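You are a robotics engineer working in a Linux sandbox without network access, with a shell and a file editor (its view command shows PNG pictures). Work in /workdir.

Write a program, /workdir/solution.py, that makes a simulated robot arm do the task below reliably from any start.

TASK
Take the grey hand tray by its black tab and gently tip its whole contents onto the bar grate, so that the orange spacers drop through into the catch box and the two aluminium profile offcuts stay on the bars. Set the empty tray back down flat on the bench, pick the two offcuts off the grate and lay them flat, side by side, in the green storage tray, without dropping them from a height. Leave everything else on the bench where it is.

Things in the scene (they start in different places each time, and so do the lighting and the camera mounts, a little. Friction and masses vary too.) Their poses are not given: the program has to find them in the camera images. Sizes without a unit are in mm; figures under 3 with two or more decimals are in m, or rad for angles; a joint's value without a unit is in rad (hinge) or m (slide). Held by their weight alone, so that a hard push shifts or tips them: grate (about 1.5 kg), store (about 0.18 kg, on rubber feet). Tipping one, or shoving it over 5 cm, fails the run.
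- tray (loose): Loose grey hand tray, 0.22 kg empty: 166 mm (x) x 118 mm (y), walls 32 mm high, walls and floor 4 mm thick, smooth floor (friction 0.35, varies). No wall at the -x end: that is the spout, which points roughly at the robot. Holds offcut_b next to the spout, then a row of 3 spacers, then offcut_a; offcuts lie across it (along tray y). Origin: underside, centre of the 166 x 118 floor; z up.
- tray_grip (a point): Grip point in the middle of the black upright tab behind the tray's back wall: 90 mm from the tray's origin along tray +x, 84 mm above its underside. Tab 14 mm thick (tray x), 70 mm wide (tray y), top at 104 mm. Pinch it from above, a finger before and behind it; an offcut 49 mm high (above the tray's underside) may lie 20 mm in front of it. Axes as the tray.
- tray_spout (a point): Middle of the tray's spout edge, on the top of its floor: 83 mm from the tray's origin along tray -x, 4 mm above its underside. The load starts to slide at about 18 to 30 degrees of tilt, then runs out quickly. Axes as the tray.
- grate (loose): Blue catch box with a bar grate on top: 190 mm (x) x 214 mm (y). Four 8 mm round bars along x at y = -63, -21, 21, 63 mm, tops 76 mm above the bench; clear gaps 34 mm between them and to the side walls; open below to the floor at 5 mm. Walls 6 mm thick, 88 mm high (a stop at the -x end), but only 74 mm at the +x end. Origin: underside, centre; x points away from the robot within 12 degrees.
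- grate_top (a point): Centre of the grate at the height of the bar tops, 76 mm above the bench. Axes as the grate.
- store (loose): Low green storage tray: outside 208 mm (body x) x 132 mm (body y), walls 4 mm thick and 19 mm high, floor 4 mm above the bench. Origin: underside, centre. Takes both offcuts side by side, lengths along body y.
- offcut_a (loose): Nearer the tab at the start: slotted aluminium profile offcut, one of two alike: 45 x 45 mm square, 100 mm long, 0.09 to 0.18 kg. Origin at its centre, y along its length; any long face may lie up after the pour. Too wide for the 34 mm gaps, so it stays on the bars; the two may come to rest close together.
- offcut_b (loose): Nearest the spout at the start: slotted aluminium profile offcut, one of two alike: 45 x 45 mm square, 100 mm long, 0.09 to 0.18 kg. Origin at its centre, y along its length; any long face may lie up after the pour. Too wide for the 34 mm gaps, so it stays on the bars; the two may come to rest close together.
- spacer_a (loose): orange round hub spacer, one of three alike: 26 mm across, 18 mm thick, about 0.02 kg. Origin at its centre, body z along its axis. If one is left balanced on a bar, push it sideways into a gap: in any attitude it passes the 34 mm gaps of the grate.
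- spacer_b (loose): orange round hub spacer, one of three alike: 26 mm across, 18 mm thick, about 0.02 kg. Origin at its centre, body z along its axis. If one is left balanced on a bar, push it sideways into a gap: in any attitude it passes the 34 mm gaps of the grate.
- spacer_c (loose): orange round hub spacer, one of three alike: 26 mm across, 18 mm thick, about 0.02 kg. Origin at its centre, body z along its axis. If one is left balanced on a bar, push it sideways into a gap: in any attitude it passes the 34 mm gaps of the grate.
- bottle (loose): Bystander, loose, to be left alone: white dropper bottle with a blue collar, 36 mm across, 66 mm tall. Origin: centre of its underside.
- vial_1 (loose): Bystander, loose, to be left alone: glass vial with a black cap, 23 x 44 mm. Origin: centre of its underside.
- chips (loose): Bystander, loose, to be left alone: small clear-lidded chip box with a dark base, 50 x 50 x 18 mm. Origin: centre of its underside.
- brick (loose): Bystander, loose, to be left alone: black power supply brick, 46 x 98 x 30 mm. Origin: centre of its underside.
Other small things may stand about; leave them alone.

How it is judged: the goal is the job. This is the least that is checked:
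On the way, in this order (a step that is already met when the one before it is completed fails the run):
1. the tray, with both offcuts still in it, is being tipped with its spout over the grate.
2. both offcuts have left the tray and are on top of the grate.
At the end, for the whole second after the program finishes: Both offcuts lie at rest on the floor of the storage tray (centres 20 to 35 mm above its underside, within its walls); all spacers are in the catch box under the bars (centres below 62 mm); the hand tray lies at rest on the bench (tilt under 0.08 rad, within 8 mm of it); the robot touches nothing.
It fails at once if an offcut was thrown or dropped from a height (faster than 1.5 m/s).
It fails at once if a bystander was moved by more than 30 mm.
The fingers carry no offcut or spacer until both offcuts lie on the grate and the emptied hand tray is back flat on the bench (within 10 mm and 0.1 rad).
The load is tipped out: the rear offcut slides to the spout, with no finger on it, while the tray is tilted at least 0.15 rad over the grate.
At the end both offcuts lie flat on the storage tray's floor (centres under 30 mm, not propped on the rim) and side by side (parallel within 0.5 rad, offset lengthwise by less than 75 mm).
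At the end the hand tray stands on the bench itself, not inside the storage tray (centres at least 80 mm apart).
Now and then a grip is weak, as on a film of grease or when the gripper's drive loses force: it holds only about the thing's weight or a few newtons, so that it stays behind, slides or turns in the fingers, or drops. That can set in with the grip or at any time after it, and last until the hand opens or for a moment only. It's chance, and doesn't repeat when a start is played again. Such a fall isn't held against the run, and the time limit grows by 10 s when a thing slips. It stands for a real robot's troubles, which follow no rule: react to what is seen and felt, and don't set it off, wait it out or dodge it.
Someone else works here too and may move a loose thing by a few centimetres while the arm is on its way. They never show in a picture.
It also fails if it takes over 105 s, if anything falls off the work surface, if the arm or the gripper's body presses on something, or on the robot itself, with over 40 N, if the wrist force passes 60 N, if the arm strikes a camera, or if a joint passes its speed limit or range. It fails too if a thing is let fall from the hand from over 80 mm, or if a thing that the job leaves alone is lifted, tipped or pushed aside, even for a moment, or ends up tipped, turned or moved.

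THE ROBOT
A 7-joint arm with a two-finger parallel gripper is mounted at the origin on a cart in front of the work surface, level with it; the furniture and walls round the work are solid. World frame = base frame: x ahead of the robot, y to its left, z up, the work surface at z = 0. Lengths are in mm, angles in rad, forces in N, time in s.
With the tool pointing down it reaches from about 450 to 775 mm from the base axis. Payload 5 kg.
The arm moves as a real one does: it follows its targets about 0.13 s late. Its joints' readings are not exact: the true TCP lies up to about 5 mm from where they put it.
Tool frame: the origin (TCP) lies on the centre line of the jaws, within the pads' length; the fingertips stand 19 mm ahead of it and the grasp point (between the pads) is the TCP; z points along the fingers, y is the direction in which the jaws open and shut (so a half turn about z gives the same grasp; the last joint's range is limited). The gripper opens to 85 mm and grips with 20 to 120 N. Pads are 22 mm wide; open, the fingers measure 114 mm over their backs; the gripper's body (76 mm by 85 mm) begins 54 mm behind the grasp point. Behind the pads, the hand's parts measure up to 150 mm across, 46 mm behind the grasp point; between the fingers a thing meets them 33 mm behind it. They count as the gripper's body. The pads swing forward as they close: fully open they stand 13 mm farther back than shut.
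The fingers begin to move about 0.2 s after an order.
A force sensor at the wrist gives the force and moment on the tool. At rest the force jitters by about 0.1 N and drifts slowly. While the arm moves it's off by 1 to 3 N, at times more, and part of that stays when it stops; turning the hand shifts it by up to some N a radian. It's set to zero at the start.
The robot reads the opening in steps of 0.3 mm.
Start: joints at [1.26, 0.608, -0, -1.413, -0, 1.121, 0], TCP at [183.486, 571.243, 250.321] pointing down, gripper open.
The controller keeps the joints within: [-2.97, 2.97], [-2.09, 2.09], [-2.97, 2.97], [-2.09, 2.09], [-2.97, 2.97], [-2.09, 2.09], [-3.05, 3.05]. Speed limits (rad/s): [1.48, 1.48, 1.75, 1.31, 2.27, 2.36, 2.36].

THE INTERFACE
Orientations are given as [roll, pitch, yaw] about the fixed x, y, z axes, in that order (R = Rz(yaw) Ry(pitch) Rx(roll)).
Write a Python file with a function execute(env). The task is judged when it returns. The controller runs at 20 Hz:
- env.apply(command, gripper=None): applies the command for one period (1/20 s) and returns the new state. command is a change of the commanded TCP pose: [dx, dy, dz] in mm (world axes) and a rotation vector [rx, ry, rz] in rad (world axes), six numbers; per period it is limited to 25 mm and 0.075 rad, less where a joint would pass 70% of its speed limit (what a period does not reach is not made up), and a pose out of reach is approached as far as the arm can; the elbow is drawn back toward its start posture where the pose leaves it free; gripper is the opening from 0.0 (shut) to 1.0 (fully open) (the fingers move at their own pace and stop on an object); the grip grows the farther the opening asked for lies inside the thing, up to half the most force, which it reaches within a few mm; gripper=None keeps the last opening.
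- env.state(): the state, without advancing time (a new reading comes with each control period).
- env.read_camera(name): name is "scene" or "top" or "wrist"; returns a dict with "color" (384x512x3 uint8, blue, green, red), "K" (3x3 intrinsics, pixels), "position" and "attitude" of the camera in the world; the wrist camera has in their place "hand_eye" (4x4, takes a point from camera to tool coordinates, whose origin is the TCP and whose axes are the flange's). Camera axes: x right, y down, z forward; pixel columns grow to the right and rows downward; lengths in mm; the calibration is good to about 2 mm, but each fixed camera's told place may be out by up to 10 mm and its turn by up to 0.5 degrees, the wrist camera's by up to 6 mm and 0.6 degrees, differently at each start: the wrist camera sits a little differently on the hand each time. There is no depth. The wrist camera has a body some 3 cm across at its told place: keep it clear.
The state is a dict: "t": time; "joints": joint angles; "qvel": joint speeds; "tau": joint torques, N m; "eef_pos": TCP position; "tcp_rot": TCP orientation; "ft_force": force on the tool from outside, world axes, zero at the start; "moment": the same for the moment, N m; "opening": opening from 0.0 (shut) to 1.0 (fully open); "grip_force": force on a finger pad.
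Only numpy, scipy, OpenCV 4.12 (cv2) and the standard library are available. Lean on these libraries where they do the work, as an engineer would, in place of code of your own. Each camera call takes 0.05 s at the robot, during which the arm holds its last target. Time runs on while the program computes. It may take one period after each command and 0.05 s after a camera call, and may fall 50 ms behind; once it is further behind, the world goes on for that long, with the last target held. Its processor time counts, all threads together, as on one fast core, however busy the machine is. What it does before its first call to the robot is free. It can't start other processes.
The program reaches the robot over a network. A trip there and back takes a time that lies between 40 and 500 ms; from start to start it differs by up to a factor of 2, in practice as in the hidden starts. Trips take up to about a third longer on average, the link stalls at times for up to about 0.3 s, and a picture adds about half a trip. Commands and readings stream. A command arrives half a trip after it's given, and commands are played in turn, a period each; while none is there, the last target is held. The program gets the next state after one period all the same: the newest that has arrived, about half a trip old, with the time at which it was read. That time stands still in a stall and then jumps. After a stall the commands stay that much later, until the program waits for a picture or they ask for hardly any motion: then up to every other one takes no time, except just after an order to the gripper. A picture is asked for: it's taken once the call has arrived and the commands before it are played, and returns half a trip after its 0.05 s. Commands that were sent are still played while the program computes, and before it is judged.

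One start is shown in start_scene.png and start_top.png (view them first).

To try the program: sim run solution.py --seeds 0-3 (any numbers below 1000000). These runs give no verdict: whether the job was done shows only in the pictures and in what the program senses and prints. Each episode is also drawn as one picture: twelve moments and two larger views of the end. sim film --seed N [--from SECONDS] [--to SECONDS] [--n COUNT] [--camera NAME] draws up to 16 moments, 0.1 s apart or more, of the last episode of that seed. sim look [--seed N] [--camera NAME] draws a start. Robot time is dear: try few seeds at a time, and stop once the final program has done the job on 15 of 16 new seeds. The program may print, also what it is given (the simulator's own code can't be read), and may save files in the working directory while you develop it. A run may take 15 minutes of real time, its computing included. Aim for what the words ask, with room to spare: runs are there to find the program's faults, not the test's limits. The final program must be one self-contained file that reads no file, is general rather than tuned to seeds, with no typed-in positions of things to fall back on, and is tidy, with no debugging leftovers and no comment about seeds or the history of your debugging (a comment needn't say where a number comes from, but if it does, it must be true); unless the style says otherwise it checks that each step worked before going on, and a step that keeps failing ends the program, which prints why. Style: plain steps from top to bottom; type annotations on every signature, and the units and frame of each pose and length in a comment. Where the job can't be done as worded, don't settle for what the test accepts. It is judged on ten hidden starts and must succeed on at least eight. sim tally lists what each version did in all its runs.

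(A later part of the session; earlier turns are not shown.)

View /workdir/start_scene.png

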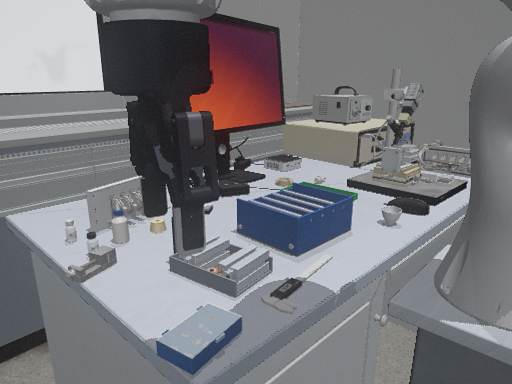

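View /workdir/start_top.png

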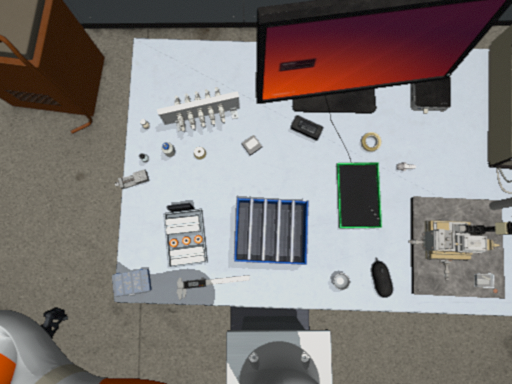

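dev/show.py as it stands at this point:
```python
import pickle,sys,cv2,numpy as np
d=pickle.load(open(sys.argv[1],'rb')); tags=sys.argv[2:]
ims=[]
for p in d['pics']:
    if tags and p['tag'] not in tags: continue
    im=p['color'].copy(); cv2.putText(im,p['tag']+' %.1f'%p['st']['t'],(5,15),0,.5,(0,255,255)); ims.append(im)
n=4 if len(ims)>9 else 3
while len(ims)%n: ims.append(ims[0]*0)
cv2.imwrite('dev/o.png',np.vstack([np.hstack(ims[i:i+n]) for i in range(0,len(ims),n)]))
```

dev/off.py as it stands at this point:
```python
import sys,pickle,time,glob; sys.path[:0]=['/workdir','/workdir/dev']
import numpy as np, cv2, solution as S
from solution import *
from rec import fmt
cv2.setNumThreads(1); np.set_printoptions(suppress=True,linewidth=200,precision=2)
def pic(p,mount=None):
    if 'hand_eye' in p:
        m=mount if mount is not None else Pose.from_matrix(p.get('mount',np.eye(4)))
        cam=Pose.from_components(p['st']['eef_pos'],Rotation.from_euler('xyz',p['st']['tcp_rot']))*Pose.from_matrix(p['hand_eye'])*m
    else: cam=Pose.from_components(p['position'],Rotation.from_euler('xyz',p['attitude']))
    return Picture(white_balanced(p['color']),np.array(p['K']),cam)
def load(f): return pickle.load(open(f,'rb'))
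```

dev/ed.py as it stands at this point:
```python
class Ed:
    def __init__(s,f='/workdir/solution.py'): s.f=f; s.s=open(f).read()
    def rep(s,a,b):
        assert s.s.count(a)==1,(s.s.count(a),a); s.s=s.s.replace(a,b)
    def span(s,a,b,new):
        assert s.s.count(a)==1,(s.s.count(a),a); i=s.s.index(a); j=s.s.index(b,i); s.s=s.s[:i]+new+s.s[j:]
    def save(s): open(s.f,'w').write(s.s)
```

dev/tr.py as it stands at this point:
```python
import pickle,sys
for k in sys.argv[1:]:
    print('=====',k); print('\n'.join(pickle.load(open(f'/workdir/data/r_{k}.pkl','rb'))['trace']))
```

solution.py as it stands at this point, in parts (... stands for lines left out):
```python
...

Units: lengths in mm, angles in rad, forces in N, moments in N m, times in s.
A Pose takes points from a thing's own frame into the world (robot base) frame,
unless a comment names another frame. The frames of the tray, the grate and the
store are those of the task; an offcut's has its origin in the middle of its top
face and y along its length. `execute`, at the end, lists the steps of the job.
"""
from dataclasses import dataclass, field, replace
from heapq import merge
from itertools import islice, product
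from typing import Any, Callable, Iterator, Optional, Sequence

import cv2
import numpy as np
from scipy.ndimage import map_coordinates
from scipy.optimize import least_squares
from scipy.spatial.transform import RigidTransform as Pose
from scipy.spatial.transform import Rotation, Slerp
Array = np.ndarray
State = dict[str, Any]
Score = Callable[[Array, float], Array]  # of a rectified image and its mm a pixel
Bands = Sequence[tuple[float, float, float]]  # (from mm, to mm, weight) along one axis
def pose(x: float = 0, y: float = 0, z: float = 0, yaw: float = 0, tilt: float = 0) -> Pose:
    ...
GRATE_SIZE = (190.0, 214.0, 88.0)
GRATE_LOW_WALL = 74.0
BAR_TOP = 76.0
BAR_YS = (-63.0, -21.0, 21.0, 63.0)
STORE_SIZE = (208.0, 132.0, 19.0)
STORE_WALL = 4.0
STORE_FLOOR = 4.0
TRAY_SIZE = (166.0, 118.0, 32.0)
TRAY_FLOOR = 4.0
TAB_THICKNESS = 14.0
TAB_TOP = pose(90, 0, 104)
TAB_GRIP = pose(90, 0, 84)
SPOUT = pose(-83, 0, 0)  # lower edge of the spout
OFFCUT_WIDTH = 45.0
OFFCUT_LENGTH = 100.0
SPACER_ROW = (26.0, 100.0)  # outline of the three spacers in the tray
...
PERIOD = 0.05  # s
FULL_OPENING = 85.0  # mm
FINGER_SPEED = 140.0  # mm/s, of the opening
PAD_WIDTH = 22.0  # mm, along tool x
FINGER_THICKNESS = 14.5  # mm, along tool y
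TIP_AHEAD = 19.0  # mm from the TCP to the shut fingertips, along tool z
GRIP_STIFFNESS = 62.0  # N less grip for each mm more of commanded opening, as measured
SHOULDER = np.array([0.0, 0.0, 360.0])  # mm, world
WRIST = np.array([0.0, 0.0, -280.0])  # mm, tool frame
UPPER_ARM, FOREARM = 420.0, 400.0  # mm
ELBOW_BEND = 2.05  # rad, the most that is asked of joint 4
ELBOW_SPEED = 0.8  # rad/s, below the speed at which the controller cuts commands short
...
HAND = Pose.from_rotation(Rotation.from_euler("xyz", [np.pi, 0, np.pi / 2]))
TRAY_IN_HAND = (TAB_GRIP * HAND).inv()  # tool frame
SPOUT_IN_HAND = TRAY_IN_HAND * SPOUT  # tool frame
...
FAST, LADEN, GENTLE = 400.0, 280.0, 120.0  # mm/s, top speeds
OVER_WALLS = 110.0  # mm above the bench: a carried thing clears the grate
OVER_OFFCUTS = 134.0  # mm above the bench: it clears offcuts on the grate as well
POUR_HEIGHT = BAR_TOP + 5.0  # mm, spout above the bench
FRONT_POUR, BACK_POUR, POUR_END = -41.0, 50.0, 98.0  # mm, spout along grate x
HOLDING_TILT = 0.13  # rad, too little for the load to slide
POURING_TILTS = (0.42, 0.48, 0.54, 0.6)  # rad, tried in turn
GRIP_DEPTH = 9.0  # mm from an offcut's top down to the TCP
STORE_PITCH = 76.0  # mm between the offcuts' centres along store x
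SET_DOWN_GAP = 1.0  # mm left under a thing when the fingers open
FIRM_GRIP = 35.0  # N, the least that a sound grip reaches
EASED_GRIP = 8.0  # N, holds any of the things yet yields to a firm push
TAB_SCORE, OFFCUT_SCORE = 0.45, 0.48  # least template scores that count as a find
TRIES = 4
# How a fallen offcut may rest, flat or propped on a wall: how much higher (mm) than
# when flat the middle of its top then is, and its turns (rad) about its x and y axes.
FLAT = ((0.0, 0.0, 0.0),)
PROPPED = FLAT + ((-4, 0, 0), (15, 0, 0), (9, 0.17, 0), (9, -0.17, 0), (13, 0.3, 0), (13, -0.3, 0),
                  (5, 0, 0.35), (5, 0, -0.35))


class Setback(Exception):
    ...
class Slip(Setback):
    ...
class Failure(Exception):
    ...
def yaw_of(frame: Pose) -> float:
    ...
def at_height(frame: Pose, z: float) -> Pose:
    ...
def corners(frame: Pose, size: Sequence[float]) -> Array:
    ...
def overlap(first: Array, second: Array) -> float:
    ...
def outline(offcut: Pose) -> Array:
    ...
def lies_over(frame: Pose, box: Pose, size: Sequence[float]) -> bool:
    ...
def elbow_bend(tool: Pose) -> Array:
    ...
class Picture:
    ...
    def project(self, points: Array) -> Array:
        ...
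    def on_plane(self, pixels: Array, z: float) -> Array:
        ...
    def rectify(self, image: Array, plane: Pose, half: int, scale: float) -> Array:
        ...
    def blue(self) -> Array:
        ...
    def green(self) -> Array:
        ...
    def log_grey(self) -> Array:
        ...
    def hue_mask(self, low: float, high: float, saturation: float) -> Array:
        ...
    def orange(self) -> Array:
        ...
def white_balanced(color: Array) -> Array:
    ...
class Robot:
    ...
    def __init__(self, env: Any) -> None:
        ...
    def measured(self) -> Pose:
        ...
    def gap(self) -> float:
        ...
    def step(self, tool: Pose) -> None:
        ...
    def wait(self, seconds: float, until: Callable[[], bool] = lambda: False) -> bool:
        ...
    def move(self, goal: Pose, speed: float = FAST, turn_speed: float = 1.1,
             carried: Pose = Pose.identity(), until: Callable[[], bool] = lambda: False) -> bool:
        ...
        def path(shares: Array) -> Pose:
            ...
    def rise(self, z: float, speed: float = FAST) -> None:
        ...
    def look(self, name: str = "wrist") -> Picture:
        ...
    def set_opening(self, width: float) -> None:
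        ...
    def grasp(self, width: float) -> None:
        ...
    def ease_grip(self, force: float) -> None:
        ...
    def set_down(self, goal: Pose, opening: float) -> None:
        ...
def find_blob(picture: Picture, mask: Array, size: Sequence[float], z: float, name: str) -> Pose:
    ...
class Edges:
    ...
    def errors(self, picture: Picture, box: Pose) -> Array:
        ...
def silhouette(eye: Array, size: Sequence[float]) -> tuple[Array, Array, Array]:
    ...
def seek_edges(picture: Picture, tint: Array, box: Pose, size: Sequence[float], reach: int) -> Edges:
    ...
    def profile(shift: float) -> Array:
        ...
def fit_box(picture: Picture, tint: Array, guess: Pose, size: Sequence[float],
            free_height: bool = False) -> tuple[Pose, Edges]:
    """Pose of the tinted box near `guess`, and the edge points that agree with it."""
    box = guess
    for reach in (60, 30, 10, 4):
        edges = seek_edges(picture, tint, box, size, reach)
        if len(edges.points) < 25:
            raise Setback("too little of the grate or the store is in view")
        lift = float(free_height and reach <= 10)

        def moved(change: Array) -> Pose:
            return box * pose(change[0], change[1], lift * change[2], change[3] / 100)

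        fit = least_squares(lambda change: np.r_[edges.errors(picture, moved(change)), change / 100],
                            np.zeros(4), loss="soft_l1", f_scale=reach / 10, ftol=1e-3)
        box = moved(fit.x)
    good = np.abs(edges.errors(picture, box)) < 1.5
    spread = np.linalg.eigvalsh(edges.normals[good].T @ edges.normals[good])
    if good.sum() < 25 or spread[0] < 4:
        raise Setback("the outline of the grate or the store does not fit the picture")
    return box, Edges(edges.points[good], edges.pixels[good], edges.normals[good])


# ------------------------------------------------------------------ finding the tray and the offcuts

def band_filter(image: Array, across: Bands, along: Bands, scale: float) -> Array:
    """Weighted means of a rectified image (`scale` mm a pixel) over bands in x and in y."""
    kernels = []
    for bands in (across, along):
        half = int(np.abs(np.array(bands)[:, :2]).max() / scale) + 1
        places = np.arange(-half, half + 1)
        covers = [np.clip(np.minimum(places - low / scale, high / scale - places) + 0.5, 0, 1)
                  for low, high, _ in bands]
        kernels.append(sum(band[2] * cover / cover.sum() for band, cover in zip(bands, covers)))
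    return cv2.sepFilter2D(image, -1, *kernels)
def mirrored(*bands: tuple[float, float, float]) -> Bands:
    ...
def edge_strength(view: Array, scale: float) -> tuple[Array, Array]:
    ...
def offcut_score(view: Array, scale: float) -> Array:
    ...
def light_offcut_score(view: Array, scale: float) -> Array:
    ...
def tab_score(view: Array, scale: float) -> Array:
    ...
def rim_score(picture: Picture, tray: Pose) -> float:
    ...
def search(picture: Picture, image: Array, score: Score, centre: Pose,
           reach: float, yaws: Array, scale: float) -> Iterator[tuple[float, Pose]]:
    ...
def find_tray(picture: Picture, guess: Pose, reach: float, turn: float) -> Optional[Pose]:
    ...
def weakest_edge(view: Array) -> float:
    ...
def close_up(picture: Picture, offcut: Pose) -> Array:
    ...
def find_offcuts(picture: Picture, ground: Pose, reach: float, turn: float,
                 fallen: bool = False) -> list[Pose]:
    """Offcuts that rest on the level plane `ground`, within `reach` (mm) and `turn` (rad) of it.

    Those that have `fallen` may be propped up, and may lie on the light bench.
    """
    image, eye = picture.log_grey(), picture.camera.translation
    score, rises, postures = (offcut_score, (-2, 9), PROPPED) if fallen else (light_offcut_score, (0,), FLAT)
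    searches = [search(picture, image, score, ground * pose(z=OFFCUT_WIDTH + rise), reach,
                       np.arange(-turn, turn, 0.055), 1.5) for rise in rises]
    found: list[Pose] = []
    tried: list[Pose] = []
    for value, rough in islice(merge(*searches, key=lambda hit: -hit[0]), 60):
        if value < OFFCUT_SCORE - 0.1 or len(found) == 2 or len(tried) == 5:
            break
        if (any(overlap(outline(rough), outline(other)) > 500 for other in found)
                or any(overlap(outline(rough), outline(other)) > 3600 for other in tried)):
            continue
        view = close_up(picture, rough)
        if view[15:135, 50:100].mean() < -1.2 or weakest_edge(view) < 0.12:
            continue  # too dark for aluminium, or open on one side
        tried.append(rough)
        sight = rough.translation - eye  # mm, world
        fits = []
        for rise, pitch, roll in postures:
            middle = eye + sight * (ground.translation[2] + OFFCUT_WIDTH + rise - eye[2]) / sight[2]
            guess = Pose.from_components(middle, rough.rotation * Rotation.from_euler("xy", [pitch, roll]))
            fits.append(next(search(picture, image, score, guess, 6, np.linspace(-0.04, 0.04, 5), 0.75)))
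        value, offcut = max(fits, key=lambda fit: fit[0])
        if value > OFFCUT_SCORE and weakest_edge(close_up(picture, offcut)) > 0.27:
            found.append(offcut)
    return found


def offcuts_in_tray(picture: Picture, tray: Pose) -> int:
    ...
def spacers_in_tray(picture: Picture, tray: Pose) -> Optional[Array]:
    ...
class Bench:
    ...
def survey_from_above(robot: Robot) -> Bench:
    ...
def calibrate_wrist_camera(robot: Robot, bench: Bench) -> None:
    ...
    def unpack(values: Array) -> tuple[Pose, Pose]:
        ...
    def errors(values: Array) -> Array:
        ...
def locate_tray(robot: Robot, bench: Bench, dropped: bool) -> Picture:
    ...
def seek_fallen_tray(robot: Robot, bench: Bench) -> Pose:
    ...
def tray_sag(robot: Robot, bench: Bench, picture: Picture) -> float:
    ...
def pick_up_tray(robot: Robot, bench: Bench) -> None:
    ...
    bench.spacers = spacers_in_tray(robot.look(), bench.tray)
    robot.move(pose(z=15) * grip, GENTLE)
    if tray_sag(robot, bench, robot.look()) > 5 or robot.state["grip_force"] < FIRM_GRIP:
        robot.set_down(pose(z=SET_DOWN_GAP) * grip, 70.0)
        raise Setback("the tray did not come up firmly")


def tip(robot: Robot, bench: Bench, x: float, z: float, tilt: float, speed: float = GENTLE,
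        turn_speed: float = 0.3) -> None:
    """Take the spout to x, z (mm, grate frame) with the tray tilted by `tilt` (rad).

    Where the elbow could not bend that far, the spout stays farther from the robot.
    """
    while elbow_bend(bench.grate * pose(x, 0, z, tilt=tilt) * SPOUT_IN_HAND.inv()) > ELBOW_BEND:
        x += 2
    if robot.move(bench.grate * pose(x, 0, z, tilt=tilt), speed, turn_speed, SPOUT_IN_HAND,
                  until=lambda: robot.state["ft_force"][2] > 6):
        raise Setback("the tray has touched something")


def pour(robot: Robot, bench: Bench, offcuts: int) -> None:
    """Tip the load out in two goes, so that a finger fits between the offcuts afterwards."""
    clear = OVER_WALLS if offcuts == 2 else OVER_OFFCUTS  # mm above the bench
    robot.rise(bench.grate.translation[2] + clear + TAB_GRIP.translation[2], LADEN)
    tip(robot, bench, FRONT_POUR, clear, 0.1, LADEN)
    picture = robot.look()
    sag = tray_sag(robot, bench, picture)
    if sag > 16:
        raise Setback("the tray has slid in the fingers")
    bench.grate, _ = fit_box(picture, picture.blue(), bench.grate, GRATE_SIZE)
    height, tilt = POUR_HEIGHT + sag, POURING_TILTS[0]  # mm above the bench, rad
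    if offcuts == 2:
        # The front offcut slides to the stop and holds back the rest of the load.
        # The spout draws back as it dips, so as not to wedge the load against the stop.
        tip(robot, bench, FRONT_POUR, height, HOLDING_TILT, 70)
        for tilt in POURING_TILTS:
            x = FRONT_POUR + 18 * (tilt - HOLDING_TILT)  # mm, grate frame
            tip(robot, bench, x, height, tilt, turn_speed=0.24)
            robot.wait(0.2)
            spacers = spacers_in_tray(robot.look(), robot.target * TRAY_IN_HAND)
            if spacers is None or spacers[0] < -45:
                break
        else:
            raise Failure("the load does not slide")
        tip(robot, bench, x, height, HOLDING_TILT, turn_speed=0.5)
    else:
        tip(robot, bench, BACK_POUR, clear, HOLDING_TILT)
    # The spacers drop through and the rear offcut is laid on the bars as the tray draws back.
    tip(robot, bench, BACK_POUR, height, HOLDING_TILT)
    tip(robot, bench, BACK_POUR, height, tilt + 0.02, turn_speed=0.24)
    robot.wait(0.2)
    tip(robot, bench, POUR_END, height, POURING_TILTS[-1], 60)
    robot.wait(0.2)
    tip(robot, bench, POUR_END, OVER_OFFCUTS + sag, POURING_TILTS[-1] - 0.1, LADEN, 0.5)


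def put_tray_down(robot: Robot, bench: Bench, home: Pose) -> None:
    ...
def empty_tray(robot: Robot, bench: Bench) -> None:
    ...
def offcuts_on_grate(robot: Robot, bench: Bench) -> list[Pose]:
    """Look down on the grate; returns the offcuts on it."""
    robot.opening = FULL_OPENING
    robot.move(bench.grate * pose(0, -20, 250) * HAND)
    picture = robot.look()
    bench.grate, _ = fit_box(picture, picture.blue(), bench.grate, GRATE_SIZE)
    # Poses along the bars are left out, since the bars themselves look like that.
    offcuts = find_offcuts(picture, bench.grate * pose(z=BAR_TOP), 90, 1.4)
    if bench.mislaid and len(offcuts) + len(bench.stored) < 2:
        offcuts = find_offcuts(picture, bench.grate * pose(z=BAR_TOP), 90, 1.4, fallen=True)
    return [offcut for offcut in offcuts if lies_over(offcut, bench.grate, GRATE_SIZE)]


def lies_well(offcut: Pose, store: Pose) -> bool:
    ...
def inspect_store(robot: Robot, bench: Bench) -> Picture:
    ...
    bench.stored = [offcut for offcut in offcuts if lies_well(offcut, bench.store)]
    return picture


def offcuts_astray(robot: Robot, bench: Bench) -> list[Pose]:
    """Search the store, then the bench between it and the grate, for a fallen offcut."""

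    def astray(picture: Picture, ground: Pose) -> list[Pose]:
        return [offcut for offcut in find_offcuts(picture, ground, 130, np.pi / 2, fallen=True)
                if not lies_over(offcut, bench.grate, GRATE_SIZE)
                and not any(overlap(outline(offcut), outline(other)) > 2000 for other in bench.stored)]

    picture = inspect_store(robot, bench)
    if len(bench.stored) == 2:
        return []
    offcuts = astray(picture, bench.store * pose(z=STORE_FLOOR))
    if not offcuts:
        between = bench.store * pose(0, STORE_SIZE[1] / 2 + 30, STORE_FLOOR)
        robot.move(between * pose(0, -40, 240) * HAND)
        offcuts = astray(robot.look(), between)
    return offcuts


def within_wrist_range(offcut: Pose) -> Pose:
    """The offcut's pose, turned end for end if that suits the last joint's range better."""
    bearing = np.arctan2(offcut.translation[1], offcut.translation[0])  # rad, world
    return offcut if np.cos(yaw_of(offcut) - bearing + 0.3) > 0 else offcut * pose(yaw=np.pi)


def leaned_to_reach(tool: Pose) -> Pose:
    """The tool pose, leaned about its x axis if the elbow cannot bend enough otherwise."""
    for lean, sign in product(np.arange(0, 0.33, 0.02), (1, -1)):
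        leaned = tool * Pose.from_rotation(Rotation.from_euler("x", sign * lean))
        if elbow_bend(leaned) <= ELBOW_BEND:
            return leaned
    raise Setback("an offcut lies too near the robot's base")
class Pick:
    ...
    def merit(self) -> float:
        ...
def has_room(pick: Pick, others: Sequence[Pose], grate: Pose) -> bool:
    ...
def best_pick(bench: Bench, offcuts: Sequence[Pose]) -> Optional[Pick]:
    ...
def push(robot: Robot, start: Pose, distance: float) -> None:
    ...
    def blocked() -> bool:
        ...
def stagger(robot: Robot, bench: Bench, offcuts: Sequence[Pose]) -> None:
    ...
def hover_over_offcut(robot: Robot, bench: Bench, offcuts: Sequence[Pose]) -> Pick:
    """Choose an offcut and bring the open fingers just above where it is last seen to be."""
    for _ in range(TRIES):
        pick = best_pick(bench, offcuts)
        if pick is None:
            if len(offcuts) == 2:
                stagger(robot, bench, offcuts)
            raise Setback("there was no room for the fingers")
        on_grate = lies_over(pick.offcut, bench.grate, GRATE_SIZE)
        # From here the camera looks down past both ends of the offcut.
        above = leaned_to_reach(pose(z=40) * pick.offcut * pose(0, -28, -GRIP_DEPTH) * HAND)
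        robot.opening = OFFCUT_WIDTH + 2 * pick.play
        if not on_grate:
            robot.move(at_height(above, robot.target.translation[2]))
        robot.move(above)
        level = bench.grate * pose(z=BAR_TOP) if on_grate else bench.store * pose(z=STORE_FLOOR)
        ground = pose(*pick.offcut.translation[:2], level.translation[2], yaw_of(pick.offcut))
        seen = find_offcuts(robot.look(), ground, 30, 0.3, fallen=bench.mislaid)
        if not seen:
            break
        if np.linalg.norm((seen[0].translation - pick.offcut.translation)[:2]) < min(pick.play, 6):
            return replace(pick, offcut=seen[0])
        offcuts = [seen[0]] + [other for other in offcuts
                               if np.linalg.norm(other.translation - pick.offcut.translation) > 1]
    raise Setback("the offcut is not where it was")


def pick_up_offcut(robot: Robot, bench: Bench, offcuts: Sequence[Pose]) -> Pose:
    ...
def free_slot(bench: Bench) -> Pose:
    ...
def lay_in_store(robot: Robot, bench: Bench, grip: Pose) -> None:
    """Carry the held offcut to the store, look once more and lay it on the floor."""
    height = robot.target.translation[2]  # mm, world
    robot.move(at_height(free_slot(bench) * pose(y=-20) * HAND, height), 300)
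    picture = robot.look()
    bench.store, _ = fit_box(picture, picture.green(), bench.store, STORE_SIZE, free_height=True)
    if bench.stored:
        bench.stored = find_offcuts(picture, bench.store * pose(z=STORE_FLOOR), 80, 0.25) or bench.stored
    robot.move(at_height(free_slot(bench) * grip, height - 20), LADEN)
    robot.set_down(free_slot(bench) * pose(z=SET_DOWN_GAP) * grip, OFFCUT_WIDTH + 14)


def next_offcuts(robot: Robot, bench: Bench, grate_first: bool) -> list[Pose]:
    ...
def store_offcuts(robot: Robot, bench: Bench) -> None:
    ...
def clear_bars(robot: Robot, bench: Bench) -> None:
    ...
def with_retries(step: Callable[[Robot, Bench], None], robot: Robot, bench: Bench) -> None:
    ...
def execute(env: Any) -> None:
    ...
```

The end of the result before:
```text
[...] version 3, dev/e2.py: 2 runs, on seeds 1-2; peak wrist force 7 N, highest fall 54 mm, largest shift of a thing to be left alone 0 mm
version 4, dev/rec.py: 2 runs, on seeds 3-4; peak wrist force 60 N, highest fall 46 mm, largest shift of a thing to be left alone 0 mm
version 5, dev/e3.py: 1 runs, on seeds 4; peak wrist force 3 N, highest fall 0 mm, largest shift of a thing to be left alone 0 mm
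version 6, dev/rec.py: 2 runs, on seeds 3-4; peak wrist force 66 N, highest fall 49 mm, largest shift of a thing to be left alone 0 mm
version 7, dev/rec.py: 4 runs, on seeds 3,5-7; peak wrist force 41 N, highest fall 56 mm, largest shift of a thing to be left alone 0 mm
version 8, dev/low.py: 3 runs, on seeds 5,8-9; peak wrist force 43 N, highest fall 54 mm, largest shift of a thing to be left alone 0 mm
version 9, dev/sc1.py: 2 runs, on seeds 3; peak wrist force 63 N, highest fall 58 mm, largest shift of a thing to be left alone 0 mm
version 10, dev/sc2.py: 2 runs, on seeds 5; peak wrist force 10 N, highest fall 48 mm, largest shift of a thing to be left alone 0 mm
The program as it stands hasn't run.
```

```bash
cd /workdir && python3 - <<'E'
import pickle
d=pickle.load(open('data/d3.pkl','rb'))
print([p['tag'] for p in d['pics']])
E
python3 dev/show.py data/d3.pkl $(python3 -c "
import pickle
d=pickle.load(open('data/d3.pkl','rb'))
print(' '.join(p['tag'] for p in d['pics'][26:32]))")
```

View /workdir/dev/o.png

```text
['0_survey_from_above', '1_calibrate_wrist_camera', '2_calibrate_wrist_camera', '3_calibrate_wrist_camera', '4_locate_tray', '5_pick_up_tray', '6_pick_up_tray', '7_pick_up_tray', '8_locate_tray', '9_pick_up_tray', '10_pick_up_tray', '11_pick_up_tray', '12_pour', '13_pour', '14_locate_tray', '15_offcuts_on_grate', '16_pick_up_offcut', '17_lay_in_store', '18_inspect_store', '19_pick_up_offcut', '20_inspect_store', '21_pick_up_offcut', '22_lay_in_store', '23_inspect_store', '24_offcuts_on_grate', '25_pick_up_offcut', '26_lay_in_store', '27_inspect_store', '28_offcuts_astray', '29_offcuts_on_grate', '30_offcuts_on_grate', '31_inspect_store', '32_offcuts_astray', '33_offcuts_on_grate', '34_offcuts_on_grate', '35_inspect_store', '36_offcuts_astray', '37_offcuts_on_grate', '38_offcuts_on_grate', '39_inspect_store', '40_offcuts_astray', '41_offcuts_on_grate']
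```

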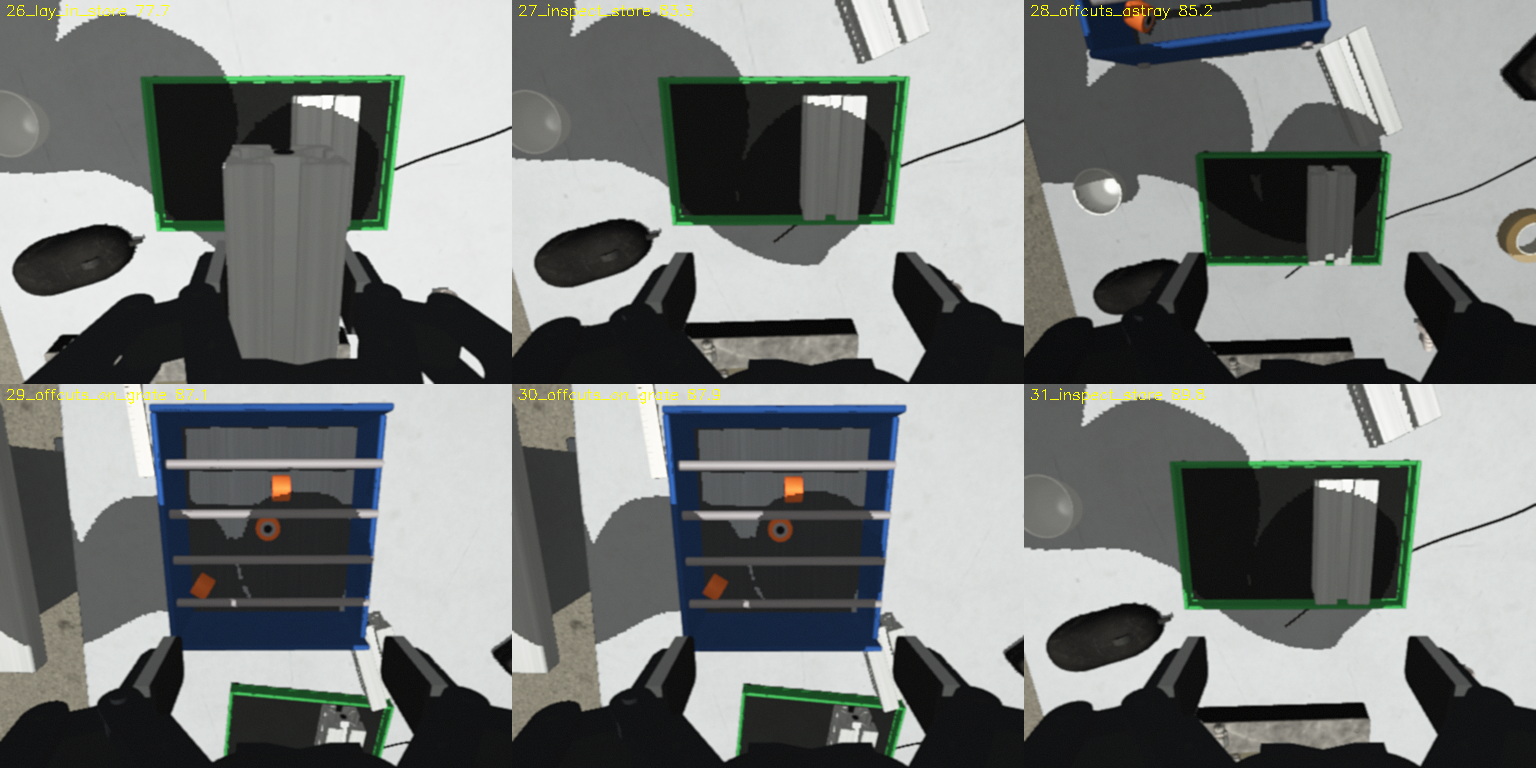

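```bash
cd /workdir/dev && cat > t4.py <<'E'
from off import *
P=load('../data/d3.pkl')['pics']
for i in (28,32):
    p=pic(P[i]); st=Pose.from_matrix(P[i]['bench']['store'])
    between=st*pose(0,96,4)
    im=p.log_grey()
    for v,r in islice(search(p,im,offcut_score,between*pose(z=43),130,np.arange(-np.pi/2,np.pi/2,.055),1.5),25):
        view=close_up(p,r)
        print(i,'%.2f'%v,fmt(st.inv()*r),'%.2f %.2f'%(view[15:135,50:100].mean(),weakest_edge(view)))
    for v,r in islice(search(p,im,offcut_score,st*pose(60,130,45,.5),20,np.arange(-.2,.2,.02),.75),2):
        view=close_up(p,r)
        print('true',i,'%.2f'%v,fmt(st.inv()*r),'%.2f %.2f'%(view[15:135,50:100].mean(),weakest_edge(view)))
    cv2.imwrite('o.png',cv2.resize(np.clip((view+1)*200,0,255).astype(np.uint8),None,fx=4,fy=4))
    break
E
python3 t4.py
```

View /workdir/dev/o.png

```text
28 0.56 (38.1 8.4 47.0 0.02) -0.78 0.51
28 0.54 (37.8 9.3 47.0 -0.03) -0.78 0.46
28 0.52 (38.5 8.8 47.0 0.08) -0.78 0.54
28 0.47 (37.5 7.0 47.0 -0.09) -0.78 0.46
28 0.44 (63.1 131.5 47.0 0.41) -0.04 0.35
28 0.43 (-37.8 45.2 47.0 1.56) -2.16 0.21
28 0.42 (-37.5 45.0 47.0 -1.57) -2.16 0.20
28 0.42 (64.4 131.6 47.0 0.46) -0.02 0.28
28 0.40 (63.6 10.5 47.0 0.02) -1.36 0.34
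28 0.39 (-20.0 116.5 47.0 0.02) -0.22 0.10
28 0.39 (38.2 14.9 47.0 0.13) -0.80 0.44
28 0.39 (-38.2 -14.8 47.0 1.56) -1.82 0.24
28 0.39 (-141.6 -1.3 47.0 -0.20) -0.08 0.16
28 0.38 (64.9 10.0 47.0 -0.03) -1.39 0.38
28 0.38 (-21.2 116.9 47.0 0.08) -0.21 0.10
28 0.38 (4.6 119.8 47.0 0.19) -0.37 0.17
28 0.38 (6.6 119.3 47.0 0.24) -0.39 0.19
28 0.38 (37.2 5.9 47.0 -0.14) -0.78 0.53
28 0.38 (-142.4 -0.7 47.0 -0.25) -0.06 0.12
28 0.38 (-37.5 -15.0 47.0 -1.57) -1.83 0.24
28 0.37 (-34.7 205.4 47.0 -1.46) -1.22 0.04
28 0.37 (-17.3 117.5 47.0 -0.03) -0.21 0.16
28 0.37 (-94.4 198.8 47.0 -1.46) -0.97 0.04
28 0.37 (-37.8 45.8 47.0 -1.52) -2.16 0.25
28 0.36 (9.0 96.0 47.0 -1.57) -0.63 0.32
true 28 0.46 (64.1 131.9 45.0 0.44) -0.03 0.39
true 28 0.45 (63.4 131.5 45.0 0.42) -0.04 0.39
```

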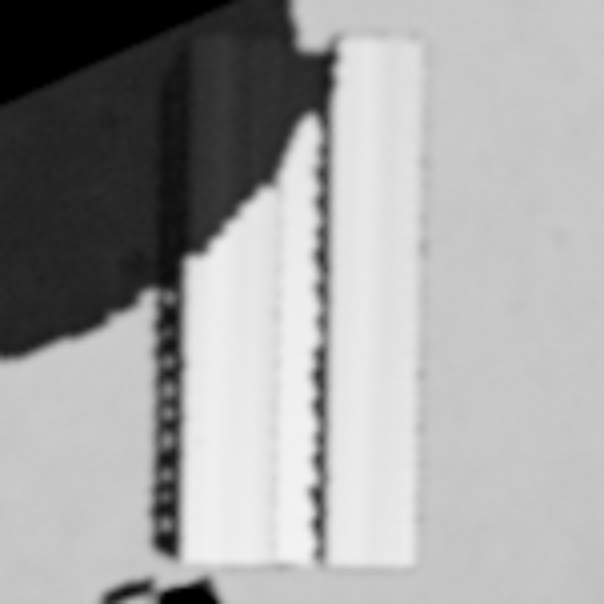

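```bash
cd /workdir/dev && cat > t5.py <<'E'
from off import *
S.OFFCUT_SCORE=0.38
for f in sorted(glob.glob('../data/r_*.pkl'))+['../data/d1.pkl','../data/d2.pkl','../data/d3.pkl']:
    P=load(f)['pics']
    for i,q in enumerate(P):
        t=q['tag'].split('_',1)[1]
        if t not in('offcuts_on_grate','clear_bars','inspect_store','offcuts_astray') or 'bench' not in q or i>33: continue
        p=pic(q); b=P[min(i+1,len(P)-1)]['bench']; st=Pose.from_matrix(b['store']); gr=Pose.from_matrix(b['grate'])
        if t in('offcuts_on_grate','clear_bars'): ref=gr; o=find_offcuts(p,gr*pose(z=76),90,1.4,True)
        elif t=='inspect_store': ref=st; o=find_offcuts(p,st*pose(z=4),130,1.57,True)
        else: ref=st; o=find_offcuts(p,st*pose(0,96,4),130,1.57,True)
        print(f[8:],q['tag'],[(fmt(ref.inv()*x),'%.2f'%next(search(p,p.log_grey(),offcut_score,x,1,[0],.75))[0],'%.2f'%weakest_edge(close_up(p,x))) for x in o])
E
python3 t5.py
```

```text
r_377618.pkl 11_offcuts_on_grate [('(-67.0 -0.1 121.0 -0.01)', '0.81', '0.68'), ('(32.6 -2.6 121.0 -0.01)', '0.81', '0.79')]
r_377618.pkl 14_inspect_store [('(39.4 0.7 49.0 0.00)', '0.86', '0.85'), ('(-60.9 -101.7 45.0 -0.02)', '0.48', '0.34')]
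r_377618.pkl 15_offcuts_on_grate [('(-65.9 -15.2 121.0 -0.01)', '0.82', '0.67')]
r_377618.pkl 18_inspect_store [('(39.4 0.7 49.0 -0.01)', '0.87', '0.86'), ('(-36.5 1.0 49.0 0.00)', '0.82', '0.85')]
r_377618.pkl 19_clear_bars [('(-120.1 21.0 117.0 -1.06)', '0.39', '0.34')]
r_378835.pkl 11_offcuts_on_grate [('(-67.1 -0.9 121.0 -0.01)', '0.73', '0.61'), ('(3.6 1.3 121.0 0.01)', '0.76', '0.86')]
r_378835.pkl 14_inspect_store [('(10.4 -0.7 49.0 0.99)', '0.77', '0.81')]
r_378835.pkl 17_inspect_store [('(38.7 0.7 49.0 -0.01)', '0.78', '0.85')]
r_378835.pkl 18_offcuts_on_grate [('(-67.1 -0.9 121.0 -0.01)', '0.71', '0.58')]
r_378835.pkl 21_inspect_store [('(38.7 0.7 49.0 -0.01)', '0.77', '0.86'), ('(-71.0 8.8 53.7 0.00 tilt -0.34 -0.01)', '0.72', '0.71')]
r_378835.pkl 24_inspect_store [('(-37.3 -0.5 49.0 0.00)', '0.81', '0.89'), ('(38.7 0.7 49.0 -0.01)', '0.77', '0.85')]
r_378835.pkl 25_clear_bars []
r_378969.pkl 11_offcuts_on_grate [('(30.4 2.8 121.0 0.01)', '0.83', '0.82'), ('(-66.3 0.6 121.0 0.01)', '0.63', '0.54')]
r_378969.pkl 14_inspect_store [('(39.4 1.4 49.0 0.00)', '0.84', '0.86')]
r_378969.pkl 15_offcuts_on_grate [('(-47.3 9.1 121.0 -0.01)', '0.67', '0.60'), ('(25.3 33.9 133.3 -1.44 tilt -0.01 0.30)', '0.38', '0.32')]
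r_378969.pkl 18_inspect_store [('(39.4 1.4 49.0 0.00)', '0.83', '0.87'), ('(-34.6 1.3 53.7 0.00 tilt -0.34 -0.01)', '0.75', '0.84')]
r_378969.pkl 19_clear_bars []
r_384846.pkl 20_offcuts_on_grate [('(-67.2 -2.4 121.0 -0.01)', '0.67', '0.46'), ('(-8.2 2.1 121.0 -0.01)', '0.73', '0.84')]
r_384846.pkl 21_offcuts_on_grate [('(-67.1 -3.1 121.0 -0.01)', '0.68', '0.48'), ('(-7.8 -40.8 121.0 0.01)', '0.62', '0.47')]
r_384846.pkl 24_inspect_store [('(37.9 1.4 49.0 0.02)', '0.95', '0.89'), ('(79.4 9.9 64.0 0.02)', '0.46', '0.32')]
r_384846.pkl 25_offcuts_on_grate [('(-67.1 -2.4 121.0 -0.01)', '0.69', '0.47')]
r_384846.pkl 28_inspect_store [('(37.9 1.4 49.0 0.02)', '0.93', '0.86'), ('(-38.0 1.5 49.0 0.01)', '0.77', '0.88')]
r_384846.pkl 29_clear_bars []
r_400463.pkl 11_offcuts_on_grate [('(11.2 -3.0 121.0 0.01)', '0.70', '0.86'), ('(-67.1 -1.6 121.0 -0.01)', '0.66', '0.64')]
r_400463.pkl 14_inspect_store [('(37.9 1.4 49.0 0.00)', '0.72', '0.83')]
r_400463.pkl 15_offcuts_on_grate [('(11.2 -3.0 121.0 0.01)', '0.69', '0.86')]
r_400463.pkl 18_inspect_store [('(37.9 1.4 49.0 0.00)', '0.71', '0.82'), ('(-36.8 2.8 57.6 0.02 tilt -0.00 -0.17)', '0.71', '0.89')]
r_400463.pkl 19_clear_bars []
r_403159.pkl 11_offcuts_on_grate [('(11.8 0.0 121.0 0.01)', '0.77', '0.82'), ('(-67.0 2.1 121.0 -0.01)', '0.73', '0.76')]
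r_403159.pkl 14_inspect_store [('(38.6 1.4 49.0 0.00)', '0.85', '0.86')]
r_403159.pkl 15_offcuts_on_grate [('(-67.0 2.1 121.0 -0.01)', '0.73', '0.73')]
r_403159.pkl 18_inspect_store [('(38.6 1.4 49.0 0.00)', '0.84', '0.87'), ('(-37.3 1.0 49.0 0.00)', '0.81', '0.85')]
r_403159.pkl 19_clear_bars []
r_404712.pkl 15_offcuts_on_grate [('(11.8 0.8 121.0 0.01)', '0.68', '0.84'), ('(-67.1 0.7 121.0 -0.01)', '0.54', '0.39')]
r_404712.pkl 18_inspect_store [('(-19.3 29.3 57.6 0.30 tilt 0.00 -0.17)', '0.58', '0.71')]
r_404712.pkl 20_inspect_store [('(-18.4 26.5 57.6 0.30 tilt 0.00 0.17)', '0.55', '0.63')]
r_404712.pkl 23_inspect_store [('(35.2 2.3 64.0 0.01)', '0.67', '0.84')]
r_404712.pkl 24_offcuts_on_grate [('(-67.1 0.7 121.0 0.01)', '0.58', '0.43'), ('(36.6 36.7 121.0 -0.01)', '0.39', '0.33')]
r_404712.pkl 27_inspect_store [('(39.4 0.7 49.0 -0.01)', '0.67', '0.61')]
r_404712.pkl 28_offcuts_astray [('(35.0 14.4 64.0 0.00)', '0.59', '0.53'), ('(63.5 131.6 45.0 0.43)', '0.46', '0.40')]
r_404712.pkl 29_offcuts_on_grate [('(34.9 47.1 129.7 -0.03 tilt -0.00 -0.17)', '0.40', '0.35')]
r_404712.pkl 30_offcuts_on_grate [('(34.6 47.5 129.7 -0.01 tilt 0.01 -0.17)', '0.39', '0.35')]
r_404712.pkl 31_inspect_store [('(39.4 0.7 49.0 -0.01)', '0.66', '0.61')]
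r_404712.pkl 32_offcuts_astray [('(35.0 14.4 64.0 0.00)', '0.60', '0.55'), ('(63.8 130.9 45.0 0.43)', '0.44', '0.32')]
r_404712.pkl 33_offcuts_on_grate [('(35.4 47.5 129.8 -0.01 tilt 0.01 -0.17)', '0.39', '0.37')]
d1.pkl 11_offcuts_on_grate [('(11.9 -1.4 121.0 0.01)', '0.68', '0.81'), ('(-67.1 -0.8 121.0 0.01)', '0.55', '0.40')]
d1.pkl 14_inspect_store [('(-18.4 26.5 57.6 0.30 tilt 0.00 0.17)', '0.59', '0.69')]
d1.pkl 16_offcuts_on_grate [('(-67.0 -0.1 121.0 0.01)', '0.56', '0.42'), ('(32.9 47.8 136.0 -0.01)', '0.38', '0.29')]
d2.pkl 15_offcuts_on_grate [('(1.9 2.9 125.7 0.03 tilt 0.34 0.00)', '0.75', '0.75'), ('(-67.1 -0.1 121.0 -0.01)', '0.73', '0.61')]
d2.pkl 18_inspect_store [('(11.0 2.2 49.0 0.94)', '0.78', '0.83')]
d2.pkl 21_inspect_store [('(38.7 1.5 49.0 -0.01)', '0.78', '0.85')]
d2.pkl 22_offcuts_on_grate [('(-67.1 -0.2 121.0 -0.01)', '0.71', '0.58')]
d2.pkl 25_inspect_store [('(39.4 1.3 49.0 -0.02)', '0.77', '0.86'), ('(-70.2 9.6 54.0 0.00 tilt -0.34 -0.01)', '0.72', '0.68')]
d2.pkl 26_clear_bars []
d3.pkl 15_offcuts_on_grate [('(11.8 0.8 121.0 0.01)', '0.68', '0.84'), ('(-67.1 0.7 121.0 -0.01)', '0.54', '0.39')]
d3.pkl 18_inspect_store [('(-19.3 29.3 57.6 0.30 tilt 0.00 -0.17)', '0.58', '0.71')]
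d3.pkl 20_inspect_store [('(-18.4 26.5 57.6 0.30 tilt 0.00 0.17)', '0.55', '0.63')]
d3.pkl 23_inspect_store [('(35.2 2.3 64.0 0.01)', '0.67', '0.84')]
d3.pkl 24_offcuts_on_grate [('(-67.1 0.7 121.0 0.01)', '0.58', '0.43'), ('(36.6 36.7 121.0 -0.01)', '0.39', '0.33')]
d3.pkl 27_inspect_store [('(39.4 0.7 49.0 -0.01)', '0.67', '0.61')]
d3.pkl 28_offcuts_astray [('(35.0 14.4 64.0 0.00)', '0.59', '0.53'), ('(63.5 131.6 45.0 0.43)', '0.46', '0.40')]
d3.pkl 29_offcuts_on_grate [('(34.9 47.1 129.7 -0.03 tilt -0.00 -0.17)', '0.40', '0.35')]
d3.pkl 30_offcuts_on_grate [('(34.6 47.5 129.7 -0.01 tilt 0.01 -0.17)', '0.39', '0.35')]
d3.pkl 31_inspect_store [('(39.4 0.7 49.0 -0.01)', '0.66', '0.61')]
d3.pkl 32_offcuts_astray [('(35.0 14.4 64.0 0.00)', '0.60', '0.55'), ('(63.8 130.9 45.0 0.43)', '0.44', '0.32')]
d3.pkl 33_offcuts_on_grate [('(35.4 47.5 129.8 -0.01 tilt 0.01 -0.17)', '0.39', '0.37')]
```

```bash
cd /workdir/dev && cat > t6.py <<'E'
from off import *
from collections import Counter
rng=np.random.default_rng(0); C={}
for f in sorted(glob.glob('../data/r_*.pkl')):
    P=load(f)['pics']
    for i,q in enumerate(P[:-1]):
        t=q['tag'].split('_',1)[1]
        if t not in('lay_in_store','inspect_store','pour','offcuts_on_grate','calibrate_wrist_camera') or i>30: continue
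        if t=='pour' and P[i-1]['tag'].endswith('pour'): continue
        p=pic(q); b=P[i+1]['bench']
        if t in('lay_in_store','inspect_store'): ref=Pose.from_matrix(b['store']); tint=p.green(); size=STORE_SIZE
        else: ref=Pose.from_matrix(b['grate']); tint=p.blue(); size=GRATE_SIZE
        free=t in('lay_in_store','calibrate_wrist_camera')
        ref=fit_box(p,tint,ref,size,free)[0]
        for d in (25,40,55):
          for k in range(2):
            a=rng.uniform(0,6.28); g=ref*pose(d*np.cos(a),d*np.sin(a),0,rng.uniform(-.15,.15))
            try:
                r=fit_box(p,tint,g,size,free)[0]; e=np.linalg.norm(r.translation-ref.translation); res='ok' if e<2 else 'WRONG%.0f'%e
            except Setback: res='setback'
            C.setdefault((t,d),Counter())[res]+=1
for k in sorted(C): print(k,dict(C[k]))
E
python3 t6.py
```

```bash
cd /workdir && python3 dev/show.py data/r_377618.pkl 14_inspect_store 13_lay_in_store 9_pour
```

View /workdir/dev/o.png

```text
('calibrate_wrist_camera', 25) {'ok': 42}
('calibrate_wrist_camera', 40) {'ok': 42}
('calibrate_wrist_camera', 55) {'ok': 42}
('inspect_store', 25) {'ok': 36}
('inspect_store', 40) {'ok': 36}
('inspect_store', 55) {'ok': 36}
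('lay_in_store', 25) {'ok': 34}
('lay_in_store', 40) {'ok': 34}
('lay_in_store', 55) {'ok': 33, 'setback': 1}
('offcuts_on_grate', 25) {'ok': 34}
('offcuts_on_grate', 40) {'ok': 34}
('offcuts_on_grate', 55) {'ok': 34}
('pour', 25) {'ok': 15, 'setback': 1}
('pour', 40) {'ok': 14, 'setback': 2}
('pour', 55) {'ok': 4, 'setback': 9, 'WRONG6': 1, 'WRONG91': 1, 'WRONG93': 1}
```

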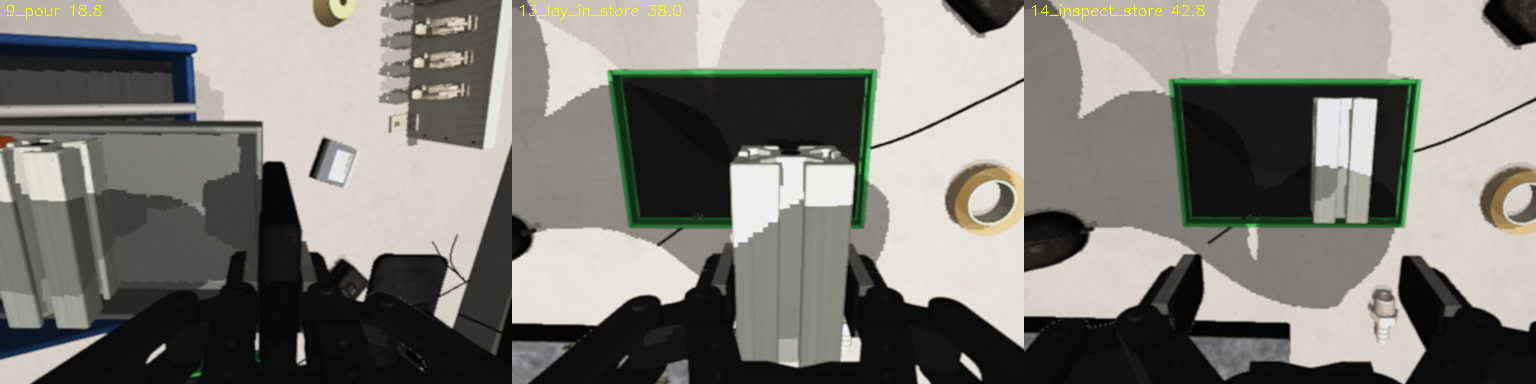

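```bash
cd /workdir/dev && cp ../solution.py v_before.py && cat > e.py <<'E'
from ed import Ed
e=Ed()
e.rep("from dataclasses import dataclass, field, replace\n","from contextlib import suppress\nfrom dataclasses import dataclass, field, replace\n")
e.rep("""    return box, Edges(edges.points[good], edges.pixels[good], edges.normals[good])

""","""    return box, Edges(edges.points[good], edges.pixels[good], edges.normals[good])


def fit_hidden_box(picture: Picture, tint: Array, guess: Pose, size: Sequence[float],
                   free_height: bool = False) -> Pose:
    \"\"\"Pose of a box that the load in the hand partly hides: the best fit from several starts.\"\"\"
    fits = []
    for x, y in ((0, 0), (25, 25), (25, -25), (-25, 25), (-25, -25)):  # mm, box frame
        with suppress(Setback):
            fits.append(fit_box(picture, tint, guess * pose(x, y), size, free_height))
    if not fits:
        raise Setback("the grate or the store is not to be seen past the load")
    return max(fits, key=lambda fit: len(fit[1].points))[0]

""")
e.rep("""def tip(robot: Robot, bench: Bench, x: float, z: float, tilt: float, speed: float = GENTLE,
        turn_speed: float = 0.3) -> None:
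    \"\"\"Take the spout to x, z (mm, grate frame) with the tray tilted by `tilt` (rad).
""","""def tip(robot: Robot, bench: Bench, x: float, z: float, tilt: float, speed: float = GENTLE,
        turn_speed: float = 0.3, y: float = 0.0) -> None:
    \"\"\"Take the spout to x, y, z (mm, grate frame) with the tray tilted by `tilt` (rad).
""")
e.rep("while elbow_bend(bench.grate * pose(x, 0, z, tilt=tilt) *","while elbow_bend(bench.grate * pose(x, y, z, tilt=tilt) *")
e.rep("if robot.move(bench.grate * pose(x, 0, z, tilt=tilt), speed","if robot.move(bench.grate * pose(x, y, z, tilt=tilt), speed")
e.rep("    tip(robot, bench, FRONT_POUR, clear, 0.1, LADEN)\n","    tip(robot, bench, FRONT_POUR, clear, 0.1, LADEN, y=-25)  # the camera sees past the tray's side\n")
e.rep("""    bench.grate, _ = fit_box(picture, picture.blue(), bench.grate, GRATE_SIZE)
    height, tilt""","""    bench.grate = fit_hidden_box(picture, picture.blue(), bench.grate, GRATE_SIZE)
    height, tilt""")
e.rep("bench.store, _ = fit_box(picture, picture.green(), bench.store, STORE_SIZE, free_height=True)","bench.store = fit_hidden_box(picture, picture.green(), bench.store, STORE_SIZE, free_height=True)")
e.save()
E
python3 e.py && sed -i 's/r=fit_box(p,tint,g,size,free)\[0\]; e=/t0=time.process_time(); r=fit_hidden_box(p,tint,g,size,free); T.append(time.process_time()-t0); e=/; s/C={}/C={}; T=[]/; s/if t not in(.*) or i>30/if t not in("lay_in_store","pour") or i>30/; s/range(2)/range(4)/' t6.py && echo 'print(np.mean(T),np.max(T))' >> t6.py && python3 t6.py
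```

```text
('lay_in_store', 25) {'ok': 68}
('lay_in_store', 40) {'ok': 68}
('lay_in_store', 55) {'ok': 68}
('pour', 25) {'ok': 32}
('pour', 40) {'ok': 32}
('pour', 55) {'ok': 31, 'setback': 1}
0.9051782483545154 1.4001005100000157
```

```bash
cd /workdir/dev && cat > e.py <<'E'
from ed import Ed
e=Ed()
e.rep("""            fits.append(fit_box(picture, tint, guess * pose(x, y), size, free_height))
""","""            fits.append(fit_box(picture, tint, guess * pose(x, y), size, free_height))
            if (x, y) == (0, 0) and np.linalg.norm(fits[0][0].translation - guess.translation) < 5:
                break  # it has not been moved
""")
# bench search
e.rep("TAB_SCORE, OFFCUT_SCORE = 0.45, 0.48  # least template scores that count as a find\n",
"TAB_SCORE, OFFCUT_SCORE = 0.45, 0.48  # least template scores that count as a find\nFAINT_SCORE = 0.42  # the same for an offcut that may lie on the light bench\n")
e.rep("""                 fallen: bool = False) -> list[Pose]:
    \"\"\"Offcuts that rest on the level plane `ground`, within `reach` (mm) and `turn` (rad) of it.

    Those that have `fallen` may be propped up, and may lie on the light bench.
""","""                 fallen: bool = False, least: float = OFFCUT_SCORE) -> list[Pose]:
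    \"\"\"Offcuts that rest on the level plane `ground`, within `reach` (mm) and `turn` (rad) of it.

    They score over `least` and come best first. Those that have `fallen` may be
    propped up, and may lie on the light bench.
""")
e.rep("if value < OFFCUT_SCORE - 0.1 or","if value < least - 0.1 or")
e.rep("if value > OFFCUT_SCORE and weakest","if value > least and weakest")
e.span("    def astray(picture: Picture, ground: Pose)","def within_wrist_range",'''    picture = inspect_store(robot, bench)
    if len(bench.stored) == 2:
        return []
    rim = np.add(STORE_SIZE, 20)  # mm; an offcut whose middle lies within it is in or on the store
    floor = bench.store * pose(z=STORE_FLOOR)
    offcuts = [offcut for offcut in find_offcuts(picture, floor, 115, np.pi / 2, fallen=True)
               if lies_over(offcut, bench.store, rim)
               and not any(overlap(outline(offcut), outline(other)) > 2000 for other in bench.stored)]
    if offcuts:
        return offcuts
    # Beyond the store's wall on the side of the grate.
    between = floor * pose(y=np.copysign(STORE_SIZE[1] / 2 + 45, (floor.inv() * bench.grate).translation[1]))
    robot.move(between * pose(0, -40, 240) * HAND)
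    offcuts = find_offcuts(robot.look(), between, 130, np.pi / 2, fallen=True, least=FAINT_SCORE)
    return [offcut for offcut in offcuts if not lies_over(offcut, bench.store, STORE_SIZE)
            and not lies_over(offcut, bench.grate, GRATE_SIZE)][:1]


''')
e.rep('''fallen offcut."""

    picture = inspect''','''fallen offcut."""
    picture = inspect''')
e.rep("""        on_grate = lies_over(pick.offcut, bench.grate, GRATE_SIZE)
        # From here the camera looks down past both ends of the offcut.
        above = leaned_to_reach(pose(z=40) * pick.offcut * pose(0, -28, -GRIP_DEPTH) * HAND)
""","""        on_grate = lies_over(pick.offcut, bench.grate, GRATE_SIZE)
        top = pose(*pick.offcut.translation, yaw_of(pick.offcut))
        # From here the camera looks down past both ends of the offcut.
        above = leaned_to_reach(top * pose(0, -28, 40 - GRIP_DEPTH) * HAND)
""")
e.rep("""        ground = pose(*pick.offcut.translation[:2], level.translation[2], yaw_of(pick.offcut))
        seen = find_offcuts(robot.look(), ground, 30, 0.3, fallen=bench.mislaid)
""","""        seen = find_offcuts(robot.look(), at_height(top, level.translation[2]), 30, 0.3, bench.mislaid,
                            FAINT_SCORE if bench.mislaid else OFFCUT_SCORE)
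""")
e.save()
E
python3 e.py && python3 t6.py; cat sc.py sc1.py; for k in 377618 378835 378969 384846 400463 403159 404712; do python3 tr.py $k | grep survey; done
```

```text
('lay_in_store', 25) {'ok': 68}
('lay_in_store', 40) {'ok': 68}
('lay_in_store', 55) {'ok': 68}
('pour', 25) {'ok': 32}
('pour', 40) {'ok': 32}
('pour', 55) {'ok': 31, 'setback': 1}
0.6673869929096997 1.1999340419999989
"""Recovery drills: the harness itself lets go of things low down in awkward places."""
import sys; sys.path.insert(0,'/workdir/dev')
import rec, numpy as np
S=rec.S
def drill(places):
    lay=S.lay_in_store; todo=list(places)
    def lay_in_store(robot,bench,grip):
        if not todo: return lay(robot,bench,grip)
        p=todo.pop(0)
        if p is None: return lay(robot,bench,grip)
        robot.rise(175)
        robot.move(S.at_height(bench.store*S.pose(0,-20)*S.HAND,175)); pic=robot.look()
        store,_=S.fit_box(pic,pic.green(),bench.store,S.STORE_SIZE,True)
        goal=store*p*grip
        robot.move(S.at_height(goal,175),300); robot.move(goal,150); robot.wait(.2); robot.set_opening(70); robot.wait(.3); robot.rise(150)
        raise S.Slip('drill')
    S.lay_in_store=lay_in_store
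import sys; sys.path.insert(0,'/workdir/dev')
from sc import *
def execute(env):
    drill([S.pose(-20,35,70,.3),None,S.pose(60,130,52,.5)]); rec.run(env)
   0.2 survey_from_above -> [(417.9 298.1 0.0 0.17) (468.1 50.1 0.0 0.11) (565.9 -245.1 0.0 -0.03)]
   0.4 survey_from_above -> [(415.5 332.0 0.0 0.10) (495.2 46.5 0.0 -0.09) (491.9 -238.5 0.0 -0.11)]
   0.2 survey_from_above -> [(424.6 303.9 0.0 -0.03) (510.6 23.3 0.0 0.11) (563.4 -205.0 0.0 0.09)]
   0.2 survey_from_above -> [(465.0 273.7 0.0 0.51) (481.0 18.9 0.0 -0.04) (580.2 -230.0 0.0 -0.04)]
   0.1 survey_from_above -> [(474.3 301.0 0.0 0.11) (488.9 50.2 0.0 -0.10) (521.2 -211.2 0.0 0.08)]
   0.2 survey_from_above -> [(472.6 307.7 0.0 0.26) (496.4 34.6 0.0 -0.18) (533.3 -235.7 0.0 -0.08)]
   0.1 survey_from_above -> [(467.6 272.9 0.0 0.28) (454.5 8.7 0.0 0.04) (499.3 -247.3 0.0 -0.08)]
```

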